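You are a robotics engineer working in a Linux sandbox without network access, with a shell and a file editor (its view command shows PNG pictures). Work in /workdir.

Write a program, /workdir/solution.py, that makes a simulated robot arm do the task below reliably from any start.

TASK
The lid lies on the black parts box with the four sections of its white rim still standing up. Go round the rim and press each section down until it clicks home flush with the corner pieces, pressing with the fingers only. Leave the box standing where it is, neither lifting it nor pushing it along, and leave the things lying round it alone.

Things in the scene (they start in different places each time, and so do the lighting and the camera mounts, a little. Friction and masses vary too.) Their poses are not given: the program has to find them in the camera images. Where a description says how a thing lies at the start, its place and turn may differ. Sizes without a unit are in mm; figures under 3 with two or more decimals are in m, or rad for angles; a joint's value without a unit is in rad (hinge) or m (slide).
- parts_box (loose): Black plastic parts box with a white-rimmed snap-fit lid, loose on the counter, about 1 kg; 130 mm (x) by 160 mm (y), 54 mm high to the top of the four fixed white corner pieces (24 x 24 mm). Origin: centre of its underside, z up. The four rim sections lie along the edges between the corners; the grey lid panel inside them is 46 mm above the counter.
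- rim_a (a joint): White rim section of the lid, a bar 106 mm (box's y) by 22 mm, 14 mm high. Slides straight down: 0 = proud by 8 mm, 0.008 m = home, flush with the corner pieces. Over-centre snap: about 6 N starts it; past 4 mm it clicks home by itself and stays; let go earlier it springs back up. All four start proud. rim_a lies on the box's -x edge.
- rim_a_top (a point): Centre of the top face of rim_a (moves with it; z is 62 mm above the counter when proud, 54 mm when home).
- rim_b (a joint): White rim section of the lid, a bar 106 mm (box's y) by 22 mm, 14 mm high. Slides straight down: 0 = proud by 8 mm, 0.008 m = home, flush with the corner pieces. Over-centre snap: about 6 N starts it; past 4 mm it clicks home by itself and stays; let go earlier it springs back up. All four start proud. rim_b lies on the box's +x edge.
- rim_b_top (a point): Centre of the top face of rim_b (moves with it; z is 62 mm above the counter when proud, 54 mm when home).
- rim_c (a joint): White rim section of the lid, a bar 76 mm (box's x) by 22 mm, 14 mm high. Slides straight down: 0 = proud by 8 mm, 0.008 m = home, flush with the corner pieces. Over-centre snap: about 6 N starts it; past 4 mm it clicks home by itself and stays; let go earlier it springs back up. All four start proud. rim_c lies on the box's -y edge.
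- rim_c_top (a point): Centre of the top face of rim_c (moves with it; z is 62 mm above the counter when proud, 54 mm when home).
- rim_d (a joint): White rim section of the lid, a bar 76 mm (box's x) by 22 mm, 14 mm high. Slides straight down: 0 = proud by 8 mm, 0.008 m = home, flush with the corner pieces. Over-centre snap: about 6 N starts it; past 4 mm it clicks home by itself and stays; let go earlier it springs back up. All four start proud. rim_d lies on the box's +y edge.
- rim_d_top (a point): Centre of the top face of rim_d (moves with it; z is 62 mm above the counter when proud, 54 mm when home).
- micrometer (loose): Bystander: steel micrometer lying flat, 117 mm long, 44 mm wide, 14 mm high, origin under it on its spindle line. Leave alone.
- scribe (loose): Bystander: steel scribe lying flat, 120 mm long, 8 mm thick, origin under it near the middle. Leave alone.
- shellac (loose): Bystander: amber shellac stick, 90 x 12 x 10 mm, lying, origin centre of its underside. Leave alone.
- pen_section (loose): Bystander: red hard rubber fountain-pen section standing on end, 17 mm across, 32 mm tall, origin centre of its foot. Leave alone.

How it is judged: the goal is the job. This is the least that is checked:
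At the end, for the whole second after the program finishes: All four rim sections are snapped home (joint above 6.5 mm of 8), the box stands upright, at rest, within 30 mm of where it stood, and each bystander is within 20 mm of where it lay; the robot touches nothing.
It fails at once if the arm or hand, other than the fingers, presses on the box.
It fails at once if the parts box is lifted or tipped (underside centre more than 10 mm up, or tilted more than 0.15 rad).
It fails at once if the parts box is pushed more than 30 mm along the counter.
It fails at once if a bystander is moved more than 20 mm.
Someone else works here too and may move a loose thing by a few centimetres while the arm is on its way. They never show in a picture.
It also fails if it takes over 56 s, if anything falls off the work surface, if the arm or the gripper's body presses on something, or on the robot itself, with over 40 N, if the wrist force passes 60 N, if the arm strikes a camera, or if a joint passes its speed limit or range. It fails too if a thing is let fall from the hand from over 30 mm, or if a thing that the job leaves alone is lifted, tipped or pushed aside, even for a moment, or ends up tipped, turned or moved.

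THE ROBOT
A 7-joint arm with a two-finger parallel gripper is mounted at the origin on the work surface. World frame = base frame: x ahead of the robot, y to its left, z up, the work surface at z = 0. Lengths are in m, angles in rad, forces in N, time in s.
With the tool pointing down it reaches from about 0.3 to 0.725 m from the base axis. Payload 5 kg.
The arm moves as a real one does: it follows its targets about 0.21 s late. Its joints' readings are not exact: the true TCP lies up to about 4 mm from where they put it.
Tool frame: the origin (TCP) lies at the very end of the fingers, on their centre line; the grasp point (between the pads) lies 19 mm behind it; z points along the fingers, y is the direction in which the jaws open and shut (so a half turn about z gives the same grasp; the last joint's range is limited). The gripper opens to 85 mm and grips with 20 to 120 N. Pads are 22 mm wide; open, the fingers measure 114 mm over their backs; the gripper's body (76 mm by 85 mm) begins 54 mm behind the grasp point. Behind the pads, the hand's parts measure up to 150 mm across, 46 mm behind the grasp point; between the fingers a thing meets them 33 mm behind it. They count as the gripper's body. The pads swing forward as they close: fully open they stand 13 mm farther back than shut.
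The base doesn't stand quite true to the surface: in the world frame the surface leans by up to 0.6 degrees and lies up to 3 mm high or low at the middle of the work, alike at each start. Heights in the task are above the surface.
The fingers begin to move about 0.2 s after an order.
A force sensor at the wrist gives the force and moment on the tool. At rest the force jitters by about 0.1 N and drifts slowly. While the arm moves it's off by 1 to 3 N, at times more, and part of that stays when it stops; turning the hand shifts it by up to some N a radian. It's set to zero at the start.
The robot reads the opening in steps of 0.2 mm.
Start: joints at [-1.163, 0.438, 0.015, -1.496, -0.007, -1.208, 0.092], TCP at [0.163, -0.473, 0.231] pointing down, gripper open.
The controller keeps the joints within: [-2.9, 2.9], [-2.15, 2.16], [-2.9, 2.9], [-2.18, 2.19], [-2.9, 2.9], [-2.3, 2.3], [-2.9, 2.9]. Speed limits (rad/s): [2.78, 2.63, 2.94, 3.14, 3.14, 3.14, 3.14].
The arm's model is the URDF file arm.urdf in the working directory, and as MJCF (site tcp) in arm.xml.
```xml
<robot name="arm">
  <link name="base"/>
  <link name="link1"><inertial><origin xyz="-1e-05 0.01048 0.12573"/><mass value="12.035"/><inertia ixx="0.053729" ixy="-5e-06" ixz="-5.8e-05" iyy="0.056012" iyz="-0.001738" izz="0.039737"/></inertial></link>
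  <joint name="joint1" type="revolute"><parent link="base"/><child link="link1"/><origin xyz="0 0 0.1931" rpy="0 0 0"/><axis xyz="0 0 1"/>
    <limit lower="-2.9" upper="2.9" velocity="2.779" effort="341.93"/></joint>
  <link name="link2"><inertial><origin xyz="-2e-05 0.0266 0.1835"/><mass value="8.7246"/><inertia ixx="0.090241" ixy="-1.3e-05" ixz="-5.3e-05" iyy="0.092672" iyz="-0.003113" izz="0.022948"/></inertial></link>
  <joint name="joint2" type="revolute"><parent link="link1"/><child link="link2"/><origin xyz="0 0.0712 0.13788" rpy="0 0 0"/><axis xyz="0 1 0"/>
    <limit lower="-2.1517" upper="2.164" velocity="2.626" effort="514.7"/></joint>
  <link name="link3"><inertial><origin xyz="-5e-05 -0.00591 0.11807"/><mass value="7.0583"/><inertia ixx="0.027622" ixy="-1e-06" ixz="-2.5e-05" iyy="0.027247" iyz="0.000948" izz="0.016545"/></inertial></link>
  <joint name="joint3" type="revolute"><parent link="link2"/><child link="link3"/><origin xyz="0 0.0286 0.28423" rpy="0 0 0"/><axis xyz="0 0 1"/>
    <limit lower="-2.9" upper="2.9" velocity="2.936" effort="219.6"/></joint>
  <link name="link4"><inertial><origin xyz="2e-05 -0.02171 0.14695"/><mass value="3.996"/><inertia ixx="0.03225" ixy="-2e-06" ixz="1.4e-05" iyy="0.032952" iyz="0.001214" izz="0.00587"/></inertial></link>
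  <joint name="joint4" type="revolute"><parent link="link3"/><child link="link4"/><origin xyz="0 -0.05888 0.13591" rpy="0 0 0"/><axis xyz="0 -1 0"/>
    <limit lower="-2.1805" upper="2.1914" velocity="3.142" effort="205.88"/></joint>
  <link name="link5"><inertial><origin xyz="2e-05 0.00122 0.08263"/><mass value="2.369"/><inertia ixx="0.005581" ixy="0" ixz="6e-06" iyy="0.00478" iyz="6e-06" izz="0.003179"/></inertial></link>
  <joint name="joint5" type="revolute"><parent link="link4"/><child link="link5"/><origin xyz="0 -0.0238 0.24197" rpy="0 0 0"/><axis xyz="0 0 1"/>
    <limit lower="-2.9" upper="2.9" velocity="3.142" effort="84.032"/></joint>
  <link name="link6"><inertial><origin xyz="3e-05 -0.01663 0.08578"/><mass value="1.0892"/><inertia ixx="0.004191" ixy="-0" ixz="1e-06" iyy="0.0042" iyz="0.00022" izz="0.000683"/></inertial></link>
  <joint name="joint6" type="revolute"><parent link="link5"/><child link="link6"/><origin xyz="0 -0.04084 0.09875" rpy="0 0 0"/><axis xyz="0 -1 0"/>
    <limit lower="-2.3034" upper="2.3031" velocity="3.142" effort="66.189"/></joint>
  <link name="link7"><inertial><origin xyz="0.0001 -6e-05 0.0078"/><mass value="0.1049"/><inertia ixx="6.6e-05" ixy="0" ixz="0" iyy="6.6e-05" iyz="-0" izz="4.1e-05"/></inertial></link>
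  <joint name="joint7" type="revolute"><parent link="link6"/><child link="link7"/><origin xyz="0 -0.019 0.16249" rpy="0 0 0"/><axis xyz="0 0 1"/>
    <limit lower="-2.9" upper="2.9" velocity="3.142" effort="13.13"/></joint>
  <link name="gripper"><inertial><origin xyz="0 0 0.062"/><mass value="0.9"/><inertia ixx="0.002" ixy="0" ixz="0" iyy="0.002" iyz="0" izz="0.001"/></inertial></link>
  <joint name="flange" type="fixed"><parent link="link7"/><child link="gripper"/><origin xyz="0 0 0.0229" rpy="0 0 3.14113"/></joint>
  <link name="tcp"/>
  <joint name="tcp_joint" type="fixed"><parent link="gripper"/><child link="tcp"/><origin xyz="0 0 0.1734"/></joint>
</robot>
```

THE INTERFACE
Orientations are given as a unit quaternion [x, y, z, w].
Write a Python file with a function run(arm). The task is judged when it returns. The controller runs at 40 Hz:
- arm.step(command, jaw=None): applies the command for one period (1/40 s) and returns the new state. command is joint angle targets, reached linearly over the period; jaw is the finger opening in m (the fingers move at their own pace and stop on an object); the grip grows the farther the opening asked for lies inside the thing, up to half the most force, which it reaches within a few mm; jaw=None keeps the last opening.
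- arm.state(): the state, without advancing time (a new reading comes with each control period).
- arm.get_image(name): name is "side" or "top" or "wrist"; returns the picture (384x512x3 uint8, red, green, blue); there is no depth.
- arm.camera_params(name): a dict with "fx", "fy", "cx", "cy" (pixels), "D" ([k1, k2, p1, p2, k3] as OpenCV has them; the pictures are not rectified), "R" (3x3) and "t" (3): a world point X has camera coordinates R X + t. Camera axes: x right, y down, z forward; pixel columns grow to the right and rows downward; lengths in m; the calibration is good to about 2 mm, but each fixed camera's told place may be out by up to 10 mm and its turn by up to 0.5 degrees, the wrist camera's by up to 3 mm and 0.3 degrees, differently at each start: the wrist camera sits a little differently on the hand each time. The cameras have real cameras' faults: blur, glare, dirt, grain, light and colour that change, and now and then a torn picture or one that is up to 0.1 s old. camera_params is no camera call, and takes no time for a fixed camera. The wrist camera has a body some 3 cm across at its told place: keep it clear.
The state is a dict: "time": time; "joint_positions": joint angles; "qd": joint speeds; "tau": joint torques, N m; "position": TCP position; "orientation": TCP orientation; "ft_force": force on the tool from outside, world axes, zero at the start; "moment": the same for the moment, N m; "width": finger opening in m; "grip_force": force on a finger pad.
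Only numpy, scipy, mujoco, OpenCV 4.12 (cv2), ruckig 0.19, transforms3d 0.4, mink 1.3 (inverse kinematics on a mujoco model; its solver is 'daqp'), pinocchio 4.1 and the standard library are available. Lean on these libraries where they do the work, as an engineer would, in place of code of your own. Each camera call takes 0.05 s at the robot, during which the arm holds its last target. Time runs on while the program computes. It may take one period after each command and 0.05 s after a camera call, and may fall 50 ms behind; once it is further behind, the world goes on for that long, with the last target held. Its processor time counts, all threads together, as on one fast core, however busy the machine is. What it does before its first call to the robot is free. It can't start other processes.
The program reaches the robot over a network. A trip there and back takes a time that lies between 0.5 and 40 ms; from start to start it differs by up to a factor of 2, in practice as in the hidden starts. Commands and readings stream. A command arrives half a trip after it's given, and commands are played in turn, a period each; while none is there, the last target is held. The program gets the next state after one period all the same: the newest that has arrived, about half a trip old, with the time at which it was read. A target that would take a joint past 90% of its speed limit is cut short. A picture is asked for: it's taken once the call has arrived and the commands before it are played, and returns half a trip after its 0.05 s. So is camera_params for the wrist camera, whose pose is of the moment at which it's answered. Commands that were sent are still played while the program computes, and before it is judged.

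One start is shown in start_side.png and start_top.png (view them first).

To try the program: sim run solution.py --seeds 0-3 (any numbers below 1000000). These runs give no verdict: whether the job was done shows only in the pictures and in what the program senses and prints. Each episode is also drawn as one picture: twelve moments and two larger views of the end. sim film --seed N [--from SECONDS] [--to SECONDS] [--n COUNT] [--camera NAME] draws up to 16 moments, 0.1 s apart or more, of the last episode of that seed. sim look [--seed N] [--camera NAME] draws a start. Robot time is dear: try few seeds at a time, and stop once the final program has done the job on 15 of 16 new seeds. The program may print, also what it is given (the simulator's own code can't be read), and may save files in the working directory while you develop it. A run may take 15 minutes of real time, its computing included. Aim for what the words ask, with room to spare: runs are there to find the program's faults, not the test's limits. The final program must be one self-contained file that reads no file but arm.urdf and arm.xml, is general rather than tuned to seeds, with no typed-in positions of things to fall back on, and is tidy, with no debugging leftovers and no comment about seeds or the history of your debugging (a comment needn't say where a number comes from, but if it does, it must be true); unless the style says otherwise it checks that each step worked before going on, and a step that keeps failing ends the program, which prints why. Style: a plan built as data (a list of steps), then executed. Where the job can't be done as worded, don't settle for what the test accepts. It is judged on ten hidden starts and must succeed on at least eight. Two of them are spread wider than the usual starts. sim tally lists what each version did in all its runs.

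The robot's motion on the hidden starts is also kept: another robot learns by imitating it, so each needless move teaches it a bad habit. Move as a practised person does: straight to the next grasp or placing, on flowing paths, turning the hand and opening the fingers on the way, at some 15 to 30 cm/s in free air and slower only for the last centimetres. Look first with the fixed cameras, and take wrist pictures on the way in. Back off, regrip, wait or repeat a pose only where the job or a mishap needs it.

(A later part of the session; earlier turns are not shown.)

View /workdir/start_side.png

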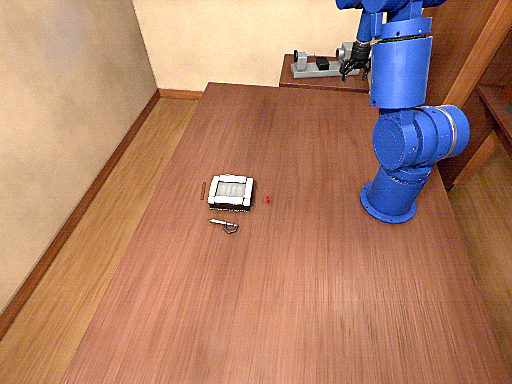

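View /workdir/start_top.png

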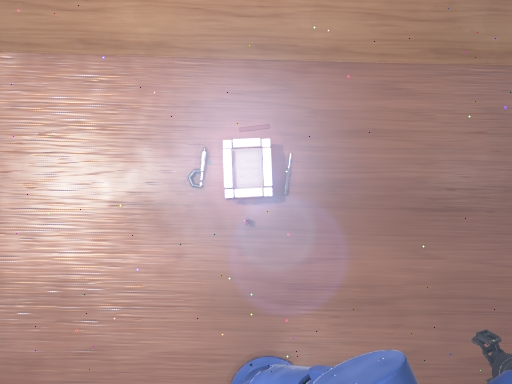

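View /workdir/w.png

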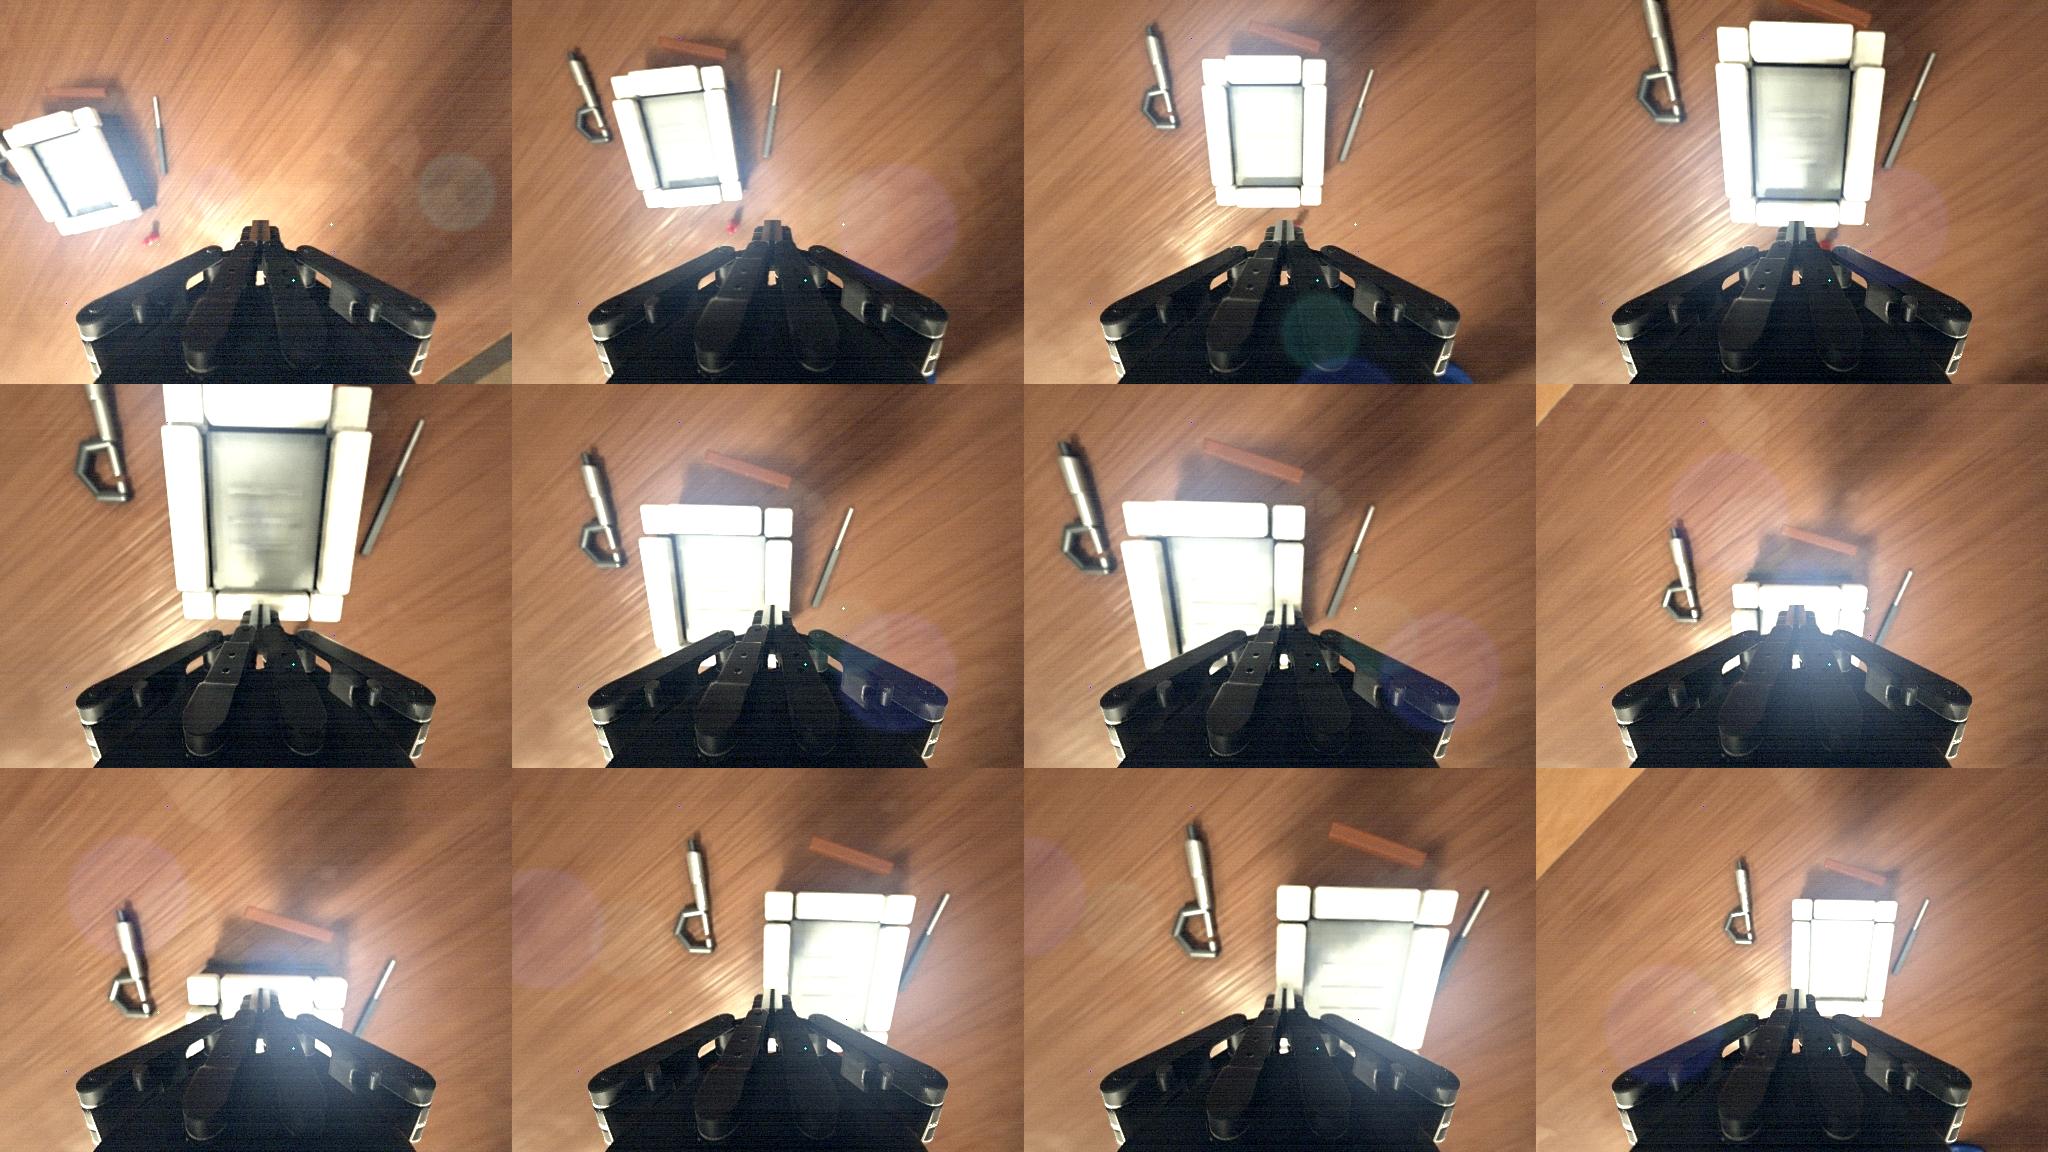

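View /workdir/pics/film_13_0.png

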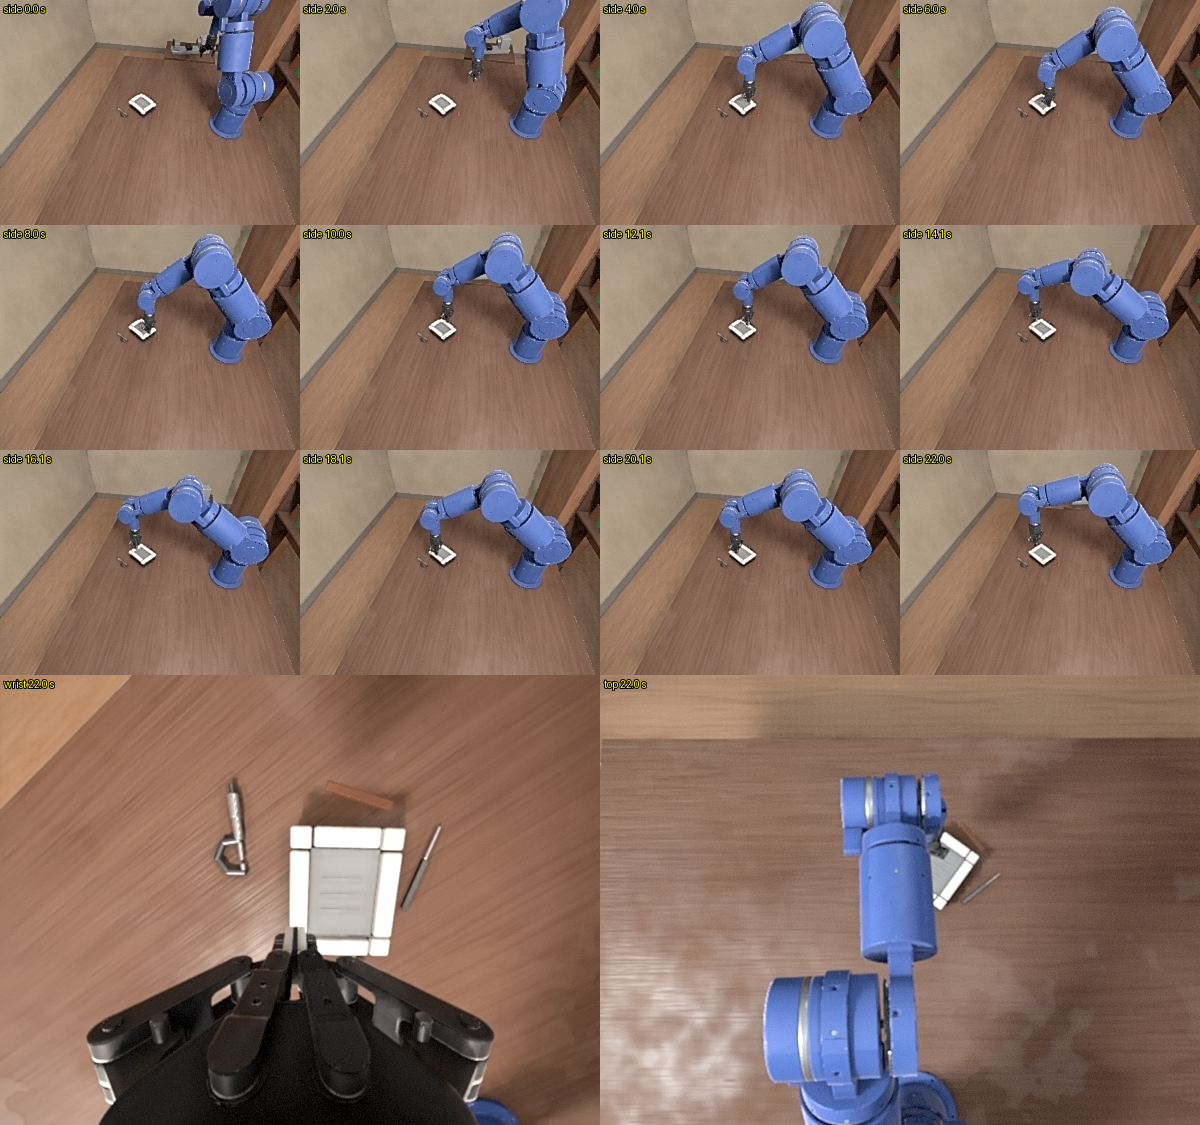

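```bash
cd /workdir; cat > solution.py <<'E'
"""Press the four rim sections of the parts box's lid home with the shut fingertips.

The fixed cameras find the box, the wrist camera corrects its pose on the way in, and the
force sensor confirms each click: the load rises at the touch and vanishes at the snap.
"""
from collections import deque, namedtuple

import cv2
import mink
import mujoco
import numpy as np
import ruckig
from scipy.optimize import least_squares
from scipy.spatial.transform import Rotation

cv2.setNumThreads(1)
MODEL = mujoco.MjModel.from_xml_path("arm.xml")

# The box. Its sides are numbered anticlockwise from its +x edge.
SIDES = range(4)
NORMALS = np.array([[1.0, 0.0], [0.0, 1.0], [-1.0, 0.0], [0.0, -1.0]])
HALF = (0.065, 0.080)
CORNER = 0.024
RIM_LENGTH = (0.106, 0.076)
RIM_WIDTH = 0.022
RIM_HEIGHT = 0.014
PROUD_Z = 0.062
HOME_Z = 0.054
PANEL_Z = 0.046

# Motion.
DT = 1 / 40
ARM_LAG = 0.21
TRAVEL_SPEED = 0.28
HOP_SPEED = 0.20
LIFT_SPEED = 0.13
PRESS_SPEED = 0.016
PROBE_SPEED = 0.007
LOOK_Z = 0.16                 # from here the wrist camera has the whole lid in view
HOP_CLEARANCE = 0.014
UPRIGHT_REACH = 0.71          # farther out the hand leans outward
LEAN_PER_METRE = 3.0

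# Pressing.
HEIGHT_DOUBT = 0.010          # doubt about the rim's height before any touch
FELT_HEIGHT_DOUBT = 0.0045    # the same after a neighbouring section has been touched
PRESS_DEPTH = 0.0058          # past the snap, short of the very stiff home stop
SNAP_DEPTH = 0.004
TOUCH_FORCE = 2.3
FIRM_FORCE = 11.0
AIM_ACROSS = 0.007
AIM_ALONG = 0.018
ATTEMPTS = 3

# Vision.
WORK_CENTRE = np.array([0.51, 0.0])   # middle of the arm's reach
WORK_RADIUS = 0.42
MIN_OUTLINE_SCORE = 0.42
MIN_SUPPORT = 0.55
EXPOSURE = 0.05

Step = namedtuple("Step", "action side")
View = namedtuple("View", "white camera tip")


class TaskFailed(Exception):
    """A step that could not be done."""


def rot2(angle):
    c, s = np.cos(angle), np.sin(angle)
    return np.array([[c, -s], [s, c]])


def wrap(angle, period=2 * np.pi):
    return (angle + period / 2) % period - period / 2


def rim_offset(side):
    """Distance from the box's centre to the centre line of a rim section."""
    return HALF[side % 2] - CORNER / 2


def rim_normal(box, side):
    """Outward direction of a side. A box pose is [x, y, yaw, height of the counter]."""
    return rot2(box[2]) @ NORMALS[side]


def rim_centre(box, side):
    return box[:2] + rim_normal(box, side) * rim_offset(side)


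# ---------------------------------------------------------------- vision

def project(camera, points):
    local = points @ camera["R"].T + camera["t"]
    depth = np.maximum(local[..., 2], 1e-3)
    x, y = local[..., 0] / depth, local[..., 1] / depth
    k1, k2, p1, p2, k3 = camera["D"]
    r2 = x * x + y * y
    radial = 1 + r2 * (k1 + r2 * (k2 + r2 * k3))
    u = x * radial + 2 * p1 * x * y + p2 * (r2 + 2 * x * x)
    v = y * radial + 2 * p2 * x * y + p1 * (r2 + 2 * y * y)
    return np.stack([camera["fx"] * u + camera["cx"], camera["fy"] * v + camera["cy"]], -1)


def make_view(image, camera, tip=None):
    """Green and blue set the white rim off best against the reddish counter."""
    white = cv2.medianBlur(image, 3).astype(np.float32) @ np.float32([0, 0.35, 0.65])
    return View(white, camera, tip)


def sample(view, points):
    """Brightness at a 2-D array of world points, and which of them are in sight."""
    pixels = project(view.camera, points).astype(np.float32)
    values = cv2.remap(view.white, pixels, None, cv2.INTER_LINEAR,
                       borderMode=cv2.BORDER_REPLICATE)
    u, v = pixels[..., 0], pixels[..., 1]
    rows, columns = view.white.shape
    seen = (u > 0) & (u < columns - 1) & (v > 0) & (v < rows - 1)
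    if view.tip is not None:
        # The shut hand hides a wedge of the wrist picture, its point at the fingertips.
        seen &= v < view.tip[1] - 10 + 0.45 * np.abs(u - view.tip[0])
    return values, seen


def search_outline(view, centre, radius, yaws, counter=0.0, cell=0.004):
    """Best match of a bright frame of the rim's size in the lid's plane: (pose, score)."""
    hx, hy = (round(half / cell) for half in HALF)
    width = round(RIM_WIDTH / cell)
    margin = max(hx, hy)
    n = round(radius / cell) + margin
    size = 2 * n + 1
    ticks = np.arange(-n, n + 1) * cell
    plane = np.full((size, size), counter + (PROUD_Z + HOME_Z) / 2)
    flat, seen = sample(view, np.dstack([*np.meshgrid(centre[0] + ticks, centre[1] + ticks), plane]))
    flat = cv2.GaussianBlur(flat, (0, 0), 1.0)
    seen = cv2.erode(seen.astype(np.float32), None)

    def at(image, dx, dy):
        return image[margin + dy:size - margin + dy, margin + dx:size - margin + dx]

    def rise_into(gx, gy, a, b):
        """Mean normalised rise in brightness on entering a rectangle of half sizes a, b."""
        ex, ey = cv2.blur(gx, (1, 2 * b + 1)), cv2.blur(gy, (2 * a + 1, 1))
        return (at(ex, -a, 0) - at(ex, a, 0) + at(ey, 0, -b) - at(ey, 0, b)) / 4

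    best_pose, best_score = None, -np.inf
    for yaw in yaws:
        turn = rot2(yaw)
        warp = np.c_[turn, n - turn @ [n, n]]
        turned, valid = (cv2.warpAffine(image, warp, (size, size),
                                        flags=cv2.INTER_LINEAR | cv2.WARP_INVERSE_MAP)
                         for image in (flat, seen))
        gx, gy = cv2.Sobel(turned, -1, 1, 0, scale=1 / 8), cv2.Sobel(turned, -1, 0, 1, scale=1 / 8)
        gain = cv2.erode(valid, None) / (cv2.magnitude(gx, gy) + 4)
        gx, gy = gx * gain, gy * gain
        scores = (2 * rise_into(gx, gy, hx, hy) - rise_into(gx, gy, hx - width, hy - width)) / 3
        _, score, _, cell_xy = cv2.minMaxLoc(scores)
        if score > best_score:
            xy = centre + turn @ (np.array(cell_xy) + margin - n) * cell
            best_pose, best_score = np.r_[xy, yaw, counter], score
    return best_pose, best_score


def white_edges(eye, home):
    """Points where white ends, seen from eye (box frame): positions, directions out of the white."""
    points, directions = [], []
    for side, normal in zip(SIDES, NORMALS):
        tangent = NORMALS[(side + 1) % 4]
        top = HOME_Z if side in home else PROUD_Z
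        reach = RIM_LENGTH[side % 2] / 2 - 0.006
        bar = np.arange(-reach, reach + 1e-6, 0.0065)
        corners = np.outer([-1, 1], rim_offset(side + 1) + np.array([-0.006, 0, 0.006])).ravel()
        for sign, offset, height, places in (
                (1, rim_offset(side) + RIM_WIDTH / 2, top, bar),
                (1, HALF[side % 2], HOME_Z, corners),
                (-1, rim_offset(side) - RIM_WIDTH / 2, top, bar[::2])):
            if sign * (eye @ normal - offset) > 0:    # the white wall below the edge shows too
                height = height - RIM_HEIGHT if sign > 0 else max(height - RIM_HEIGHT, PANEL_Z)
            points += [np.r_[normal * offset + tangent * place, height] for place in places]
            directions += [sign * normal] * len(places)
    return np.array(points), np.array(directions)


def fit_edges(view, box, home, tolerance):
    """Fit a box pose to the rim's edges: (pose, share of the visible edge points that agree)."""
    eye = -view.camera["R"].T @ view.camera["t"]
    stiffness = np.array([0.05, 0.05, 0.005, 0.3]) / tolerance
    start = box
    for span in (0.009, 0.005):
        turn = rot2(box[2])
        local, outward = white_edges(turn.T @ (eye[:2] - box[:2]), home)
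        steps = np.arange(-span, span + 1e-6, 0.0005)
        lines = (local[:, None, :2] + outward[:, None] * steps[:, None]) @ turn.T + box[:2]
        lines = np.dstack([lines, np.outer(local[:, 2] + box[3], np.ones(len(steps)))])
        values, seen = sample(view, lines)
        fall = -np.gradient(cv2.GaussianBlur(values, (9, 1), 1.5), axis=1)
        fall[~seen] = 0
        peak = fall.argmax(axis=1)
        visible = seen[:, np.abs(steps) < 0.003].all(axis=1)
        use = visible & (fall.max(axis=1) > 0.6)
        if use.sum() < 12:
            return start, 0.0
        rays = lines[use, peak[use]] - eye

        def misses(pose):
            hits = eye[:2] + rays[:, :2] * ((local[use, 2] + pose[3] - eye[2]) / rays[:, 2])[:, None]
            gaps = (hits - pose[:2]) @ rot2(pose[2]) - local[use, :2]
            return (gaps * outward[use]).sum(axis=1) / tolerance

        box = least_squares(lambda pose: np.r_[misses(pose), (pose - start) * stiffness], box,
                            loss="cauchy", f_scale=0.6, x_scale=[1, 1, 12, 1],
                            ftol=1e-3, max_nfev=12).x
    agrees = np.zeros(len(local), bool)
    agrees[use] = np.abs(misses(box)) < 1
    by_axis = [visible & (outward[:, axis] != 0) for axis in (0, 1)]
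    return box, min(agrees[group].sum() / max(group.sum(), 6) for group in by_axis)


def same_turn(box, reference):
    """The box looks alike after a half turn: keep the numbering of its sides."""
    return np.r_[box[:2], reference[2] + wrap(box[2] - reference[2], np.pi), box[3]]


def search_near(view, box):
    """Search as far round a pose as someone may have moved the box."""
    return search_outline(view, box[:2], 0.075, box[2] + np.radians(np.arange(-28, 29, 4)), box[3])


# ---------------------------------------------------------------- motion

class Profile:
    """A jerk-limited motion whose goal may be changed on the way."""

    def __init__(self, position):
        count = len(position)
        self.generator = ruckig.Ruckig(count, DT)
        self.input = ruckig.InputParameter(count)
        self.output = ruckig.OutputParameter(count)
        self.input.current_position = list(position)
        self.input.synchronization = ruckig.Synchronization.Phase
        self.time_left = 0.0

    @property
    def position(self):
        return np.array(self.input.current_position)

    def aim(self, goal, speed, acceleration, end_speed=0.0):
        count = len(goal)
        self.input.target_position = list(goal)
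        self.input.target_velocity = [end_speed] * count
        self.input.max_velocity = list(np.broadcast_to(speed, count))
        self.input.max_acceleration = list(np.broadcast_to(acceleration, count))
        self.input.max_jerk = [12 * limit for limit in self.input.max_acceleration]
        trajectory = ruckig.Trajectory(count)
        self.generator.calculate(self.input, trajectory)
        self.time_left = trajectory.duration

    def advance(self):
        if self.time_left > 0:
            self.generator.update(self.input, self.output)
            self.output.pass_to_input(self.input)
            self.time_left = self.output.trajectory.duration - self.output.time


class Hand:
    """The shut hand, pointing down. Its level motion and its height are steered separately."""

    def __init__(self, arm):
        self.arm = arm
        self.state = arm.state()
        self.configuration = mink.Configuration(MODEL, np.array(self.state["joint_positions"]))
        self.tcp_task = mink.FrameTask("tcp", "site", 1.0, 0.5, lm_damping=1e-3)
        self.elbow_task = mink.PostureTask(MODEL, [0, 0, 0.02, 0, 0, 0, 0])
        self.elbow_task.set_target(self.configuration.q)
        self.limits = [mink.ConfigurationLimit(MODEL, min_distance_from_limits=0.05)]
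        position = self.state["position"]
        turn = Rotation.from_quat(self.state["orientation"]).as_matrix()
        self.level = Profile([*position[:2], np.arctan2(turn[1, 0], turn[0, 0])])
        self.height = Profile(position[2:])
        self.wrist = arm.camera_params("wrist")
        self.mount_turn = self.wrist["R"] @ turn
        self.mount_shift = self.wrist["R"] @ position + self.wrist["t"]

    @property
    def z(self):
        """The height last commanded."""
        return self.height.position[0]

    def head_for(self, xy, speed, acceleration, yaw=None):
        here = self.level.position
        way = xy - here[:2]
        share = np.maximum(np.abs(way) / max(np.linalg.norm(way), 1e-6), 0.4)
        yaw = here[2] if yaw is None else here[2] + wrap(yaw - here[2])
        self.level.aim([*xy, yaw], [*(speed * share), 1.2], [*(acceleration * share), 3.0])

    def head_to_height(self, z, speed, end_speed=0.0):
        self.height.aim([z], speed, 0.9, end_speed)

    def jump_back(self, z):
        """Pull the target up at once, which is the quickest way to stop the lagging arm."""
        self.height = Profile([z])

    def tick(self):
        self.level.advance()
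        self.height.advance()
        x, y, yaw = self.level.position
        reach = np.hypot(x, y)
        lean = LEAN_PER_METRE * 0.005 * np.logaddexp(0, (reach - UPRIGHT_REACH) / 0.005)
        turn = (Rotation.from_rotvec(np.array([y, -x, 0]) * lean / reach)
                * Rotation.from_euler("xz", [np.pi, yaw]))
        self.tcp_task.set_target(mink.SE3.from_rotation_and_translation(
            mink.SO3.from_matrix(turn.as_matrix()), np.array([x, y, self.z])))
        for _ in range(2):
            step = mink.solve_ik(self.configuration, [self.tcp_task, self.elbow_task], 1.0,
                                 "daqp", 1e-6, limits=self.limits)
            self.configuration.integrate_inplace(step, 1.0)
        self.state = self.arm.step(self.configuration.q, jaw=0.0)

    def run_until(self, done):
        while not done():
            self.tick()

    def wrist_view(self):
        """A wrist picture, with the camera's pose at the moment it was taken."""
        before = self.state
        image = self.arm.get_image("wrist")
        after = self.state = self.arm.state()
        late = min(1.0, EXPOSURE / max(after["time"] - before["time"], 1e-3))
        position = after["position"] + late * (before["position"] - after["position"])
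        turn = Rotation.from_quat([before["orientation"], after["orientation"]]).mean(
            [late, 1 - late]).as_matrix()
        rotation = self.mount_turn @ turn.T
        camera = dict(self.wrist, R=rotation, t=self.mount_shift - rotation @ position)
        return make_view(image, camera, project(camera, position + turn @ [0.011, 0, 0]))

    def fixed_view(self, name):
        return make_view(self.arm.get_image(name), self.arm.camera_params(name))


# ---------------------------------------------------------------- the job

class Job:
    def __init__(self, arm):
        self.hand = Hand(arm)
        self.box = None
        self.sightings = {}       # fixed camera -> the box's pose as that camera last saw it
        self.seen_close = False   # whether the wrist camera vouches for the pose
        self.home = set()
        self.rim_z, self.doubt = PROUD_Z, HEIGHT_DOUBT

    def find_box(self):
        """Find the box anywhere within reach, with the fixed cameras."""
        for _ in range(ATTEMPTS):
            found = []
            for name in ("top", "side"):
                view = self.hand.fixed_view(name)
                box, score = search_outline(view, WORK_CENTRE, WORK_RADIUS,
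                                            np.radians(np.arange(0, 180, 5)))
                if score > MIN_OUTLINE_SCORE:
                    found.append((score, name, search_near(view, box)[0]))
            if found:
                best = max(found)[2]
                self.sightings = {name: same_turn(box, best) for _, name, box in found
                                  if np.linalg.norm(box[:2] - best[:2]) < 0.04
                                  and abs(wrap(box[2] - best[2], np.pi)) < 0.3}
                self.box = np.mean(list(self.sightings.values()), axis=0)
                return
        raise TaskFailed("the fixed cameras do not show the box")

    def track_box(self):
        """Update the box's pose from the wrist camera or, if that is blinded, the fixed ones."""
        for _ in range(2):
            view = self.hand.wrist_view()
            fits = [fit_edges(view, start, self.home, 0.002)
                    for start in (self.box, search_near(view, self.box)[0])]
            box, support = fits[1] if fits[1][1] > fits[0][1] + 0.1 else fits[0]
            self.seen_close = support > MIN_SUPPORT
            if self.seen_close:
                self.box = box
                return
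        for name in ("side", "top"):
            box, score = search_near(self.hand.fixed_view(name), self.box)
            if score > MIN_OUTLINE_SCORE:
                if np.linalg.norm(box[:2] - self.box[:2]) > 0.02:
                    self.box = box
                return

    def on_target(self, side):
        """Whether the fingers' goal is still over the middle of the section."""
        gap = self.hand.level.position[:2] - rim_centre(self.box, side)
        across = abs(gap @ rim_normal(self.box, side))
        return across < AIM_ACROSS and np.linalg.norm(gap) < AIM_ALONG

    def sink_onto_rim(self, speed, end_speed):
        """Head down to just above the rim, arriving no sooner than the level motion."""
        hand = self.hand
        z = self.rim_z + self.doubt
        speed = min(speed, abs(hand.z - z) / max(hand.level.time_left, DT))
        hand.head_to_height(z, max(speed, end_speed), -end_speed)

    def approach(self, side):
        """Sweep in to a section, turning so that the wrist camera looks across the lid."""
        hand = self.hand
        inward = -rim_normal(self.box, side)
        hand.head_for(rim_centre(self.box, side), TRAVEL_SPEED, 0.55, np.arctan2(*inward[::-1]))
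        glide = abs(hand.z - LOOK_Z) / max(hand.level.time_left - 0.3, 0.5)
        hand.head_to_height(LOOK_Z, glide, -glide)
        hand.run_until(lambda: hand.level.time_left < 0.35)
        self.descend(side, PRESS_SPEED)

    def descend(self, side, end_speed):
        """Come down from the looking height, correcting the aim on the way."""
        hand = self.hand
        self.sink_onto_rim(LIFT_SPEED, end_speed)
        hand.run_until(lambda: hand.level.time_left <= 0 and hand.z < LOOK_Z - 0.035)
        self.track_box()
        hand.head_for(rim_centre(self.box, side), HOP_SPEED, 0.8)
        self.sink_onto_rim(LIFT_SPEED, end_speed)
        hand.run_until(lambda: hand.height.time_left <= 0)

    def hop(self, side):
        """Arc over to the next section."""
        hand = self.hand
        hand.head_to_height(self.rim_z + HOP_CLEARANCE, LIFT_SPEED)
        hand.run_until(lambda: hand.z > self.rim_z - 0.002)
        hand.head_for(rim_centre(self.box, side), HOP_SPEED, 0.9)
        hand.run_until(lambda: hand.level.time_left < 0.2)
        self.sink_onto_rim(LIFT_SPEED, PRESS_SPEED)
        hand.run_until(lambda: hand.height.time_left <= 0)

    def push(self, side, speed):
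        """One guarded push on a section. Returns None if it is home, or else what went wrong."""
        hand = self.hand
        hand.head_to_height(self.rim_z - self.doubt, speed)
        forces = deque(maxlen=7)
        for _ in range(5):
            hand.tick()
            forces.append(hand.state["ft_force"][2])
        self.track_box()
        if not self.on_target(side):
            return "the box has moved"

        touch, idle, rest = None, np.median(forces), 0.0
        while rest < ARM_LAG + 0.3:
            hand.tick()
            z, force = hand.state["position"][2], hand.state["ft_force"][2]
            load = force - idle
            rest = rest + DT if hand.height.time_left <= 0 else 0.0
            if load > FIRM_FORCE:
                hand.jump_back(z + 0.006)
                flush = abs(z - (self.rim_z - PROUD_Z + HOME_Z)) < min(self.doubt, SNAP_DEPTH)
                return None if flush and self.seen_close else "the fingers met something firm"
            if touch is None:
                if load > TOUCH_FORCE:
                    touch = z
                    hand.head_to_height(touch - PRESS_DEPTH, speed)
                else:
                    forces.append(force)
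                    idle = np.median(forces)
            elif touch - z < 0.001 and load < TOUCH_FORCE / 2:    # only a jolt of the sensor
                touch = None
                hand.head_to_height(self.rim_z - self.doubt, speed)
            elif touch - z > SNAP_DEPTH + 0.0008 and load < TOUCH_FORCE:
                self.rim_z, self.doubt = touch, FELT_HEIGHT_DOUBT
                return None
        return "the fingers felt no section" if touch is None else "the section did not click"

    def press(self, side):
        """Press a section home. After a miss, rise, look again and feel for it more slowly."""
        trouble = self.push(side, PRESS_SPEED)
        for _ in range(ATTEMPTS - 1):
            if trouble is None:
                break
            print(f"section {side}: {trouble}; trying again")
            self.withdraw()
            self.descend(side, PROBE_SPEED)
            trouble = self.push(side, PROBE_SPEED)
        if trouble is not None:
            raise TaskFailed(f"section {side} is not home: {trouble}")
        self.home.add(side)

    def withdraw(self, _side=None):
        """Rise clear of the lid."""
        hand = self.hand
        hand.head_to_height(max(hand.z, LOOK_Z - 0.03), 1.5 * LIFT_SPEED)
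        hand.run_until(lambda: hand.height.time_left <= 0)


def make_plan(box):
    """Go once round the rim, beginning with the section nearest the robot."""
    first = min(SIDES, key=lambda side: rim_normal(box, side) @ box[:2])
    plan = [Step(Job.approach, first), Step(Job.press, first)]
    for side in ((first + turn) % 4 for turn in (1, 2, 3)):
        plan += [Step(Job.hop, side), Step(Job.press, side)]
    return plan + [Step(Job.withdraw, None)]


def run(arm):
    job = Job(arm)
    try:
        job.find_box()
        for step in make_plan(job.box):
            step.action(job, step.side)
    except TaskFailed as failure:
        print(f"Stopped: {failure}.")
        job.withdraw()
    else:
        print("All four rim sections are home.")
E
cat > t1.py <<'E'
import pickle,glob,time,numpy as np,solution as S
from scipy.spatial.transform import Rotation as Rot
np.set_printoptions(precision=4,suppress=True)
log,pics,b=pickle.load(open(glob.glob('data/e*')[0],'rb'))
box=np.r_[b[1:],0]
first=min(S.SIDES,key=lambda s:S.rim_normal(box,s)@box[:2])
for i,(im,p,s,n) in enumerate(pics):
    home={(first+k)%4 for k in range(max(0,(i-2)//2))}
    R=Rot.from_quat(s['orientation']).as_matrix()
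    t=time.process_time()
    v=S.make_view(im,p,S.project(p,s['position']+R@[.011,0,0]))
    a=S.search_near(v,box);t1=time.process_time()
    f=S.fit_edges(v,a[0],home,.002);g=S.fit_edges(v,box,home,.002)
    print(i,v.tip.round(),a[0],round(a[1],2),f[0],round(f[1],2),g[0],round(g[1],2),round(t1-t,3),round(time.process_time()-t1,3))
for p,s in log[::6]:
    if 8.4<s['time']<10.5: print(s['time'],p,s['position']-p[:3])
E
OMP_NUM_THREADS=1 OPENBLAS_NUM_THREADS=1 python3 t1.py
```

```text
0 [265. 215.] [ 0.6044 -0.0469  0.9599  0.    ] 0.64 [ 0.61   -0.0404  0.9665 -0.0045] 0.84 [ 0.5989 -0.0558  0.9401 -0.0019] 0.07 0.006 0.012
1 [264. 216.] [ 0.6109 -0.0515  0.9599  0.    ] 0.79 [ 0.6122 -0.0501  0.9598 -0.0024] 0.97 [ 0.6058 -0.0593  0.9591 -0.0014] 0.07 0.003 0.01
2 [260. 216.] [ 0.6063 -0.058   0.9599  0.    ] 0.74 [ 0.6053 -0.0581  0.9486 -0.0023] 0.98 [ 0.6053 -0.0581  0.9486 -0.0023] 0.97 0.003 0.01
3 [258. 216.] [ 0.6018 -0.0646  0.9599  0.    ] 0.65 [ 0.6013 -0.0644  0.9378 -0.0026] 0.91 [ 0.6012 -0.0643  0.9368 -0.0026] 0.84 0.003 0.011
4 [258. 216.] [ 0.6018 -0.0646  0.9599  0.    ] 0.47 [ 0.6026 -0.0657  0.9352 -0.0029] 0.56 [ 0.6024 -0.0655  0.9365 -0.0027] 0.64 0.003 0.011
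5 [258. 216.] [ 0.6045 -0.0671  0.8901  0.    ] 0.37 [ 0.602  -0.066   0.9355 -0.0015] 0.97 [ 0.6019 -0.0659  0.9346 -0.0014] 0.92 0.003 0.011
6 [258. 216.] [ 0.6027 -0.0701  0.9599  0.    ] 0.37 [ 0.6017 -0.0661  0.9341 -0.0022] 0.85 [ 0.6015 -0.0662  0.9359 -0.002 ] 0.82 0.003 0.012
7 [258. 216.] [ 0.6083 -0.0692  0.9599  0.    ] 0.17 [ 0.6016 -0.0638  0.9325 -0.0038] 0.94 [ 0.6013 -0.0641  0.9372 -0.0042] 0.94 0.003 0.011
8 [258. 216.] [ 0.6601 -0.0961  0.4712  0.    ] 0.16 [ 0.6593 -0.0918  0.4561  0.0035] 0.38 [ 0.6011 -0.0645  0.9312 -0.0046] 0.92 0.003 0.011
9 [258. 216.] [ 0.605  -0.0669  0.9599  0.    ] 0.39 [ 0.6018 -0.0641  0.9356 -0.002 ] 1.0 [ 0.6017 -0.0642  0.9371 -0.0022] 1.0 0.003 0.011
10 [258. 216.] [ 0.6073 -0.0636  0.9599  0.    ] 0.39 [ 0.6015 -0.0646  0.9352 -0.0031] 1.0 [ 0.6015 -0.0646  0.9361 -0.0031] 1.0 0.003 0.012
11 [258. 216.] [ 0.605  -0.0669  0.9599  0.    ] 0.36 [ 0.602  -0.0634  0.9368  0.0035] 0.9 [ 0.602  -0.0634  0.9369  0.0034] 0.9 0.003 0.012
8.5083 [ 0.5442 -0.0194  0.0764 -0.6109] [-0.0026  0.0002 -0.0243]
8.6583 [ 0.5443 -0.0195  0.078  -0.6109] [-0.0036  0.0003 -0.0134]
8.8083 [ 0.5457 -0.0243  0.078  -0.6109] [-0.0007  0.0052 -0.002 ]
8.9583 [ 0.5503 -0.0391  0.078  -0.6109] [-0.0047  0.0196  0.0001]
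9.1083 [ 0.557  -0.0613  0.078  -0.6109] [-0.0063  0.0314  0.0038]
9.2583 [ 0.5638 -0.0835  0.078  -0.6109] [-0.0074  0.0321  0.003 ]
9.4083 [ 0.5683 -0.0984  0.078  -0.6109] [-0.0069  0.0238  0.0001]
9.5583 [ 0.5698 -0.1031  0.078  -0.6109] [-0.0035  0.011  -0.0007]
9.7083 [ 0.5698 -0.1032  0.078  -0.6109] [-0.001   0.0029 -0.0004]
9.8583 [ 0.5698 -0.1032  0.078  -0.6109] [-0.0002  0.0015  0.    ]
10.0917 [ 0.5698 -0.1032  0.076  -0.6109] [0.0002 0.0011 0.0022]
10.2417 [ 0.5698 -0.1032  0.073  -0.6109] [-0.0003  0.0007  0.0041]
10.3917 [ 0.5698 -0.1032  0.07   -0.6109] [-0.0013  0.0006  0.0048]
```

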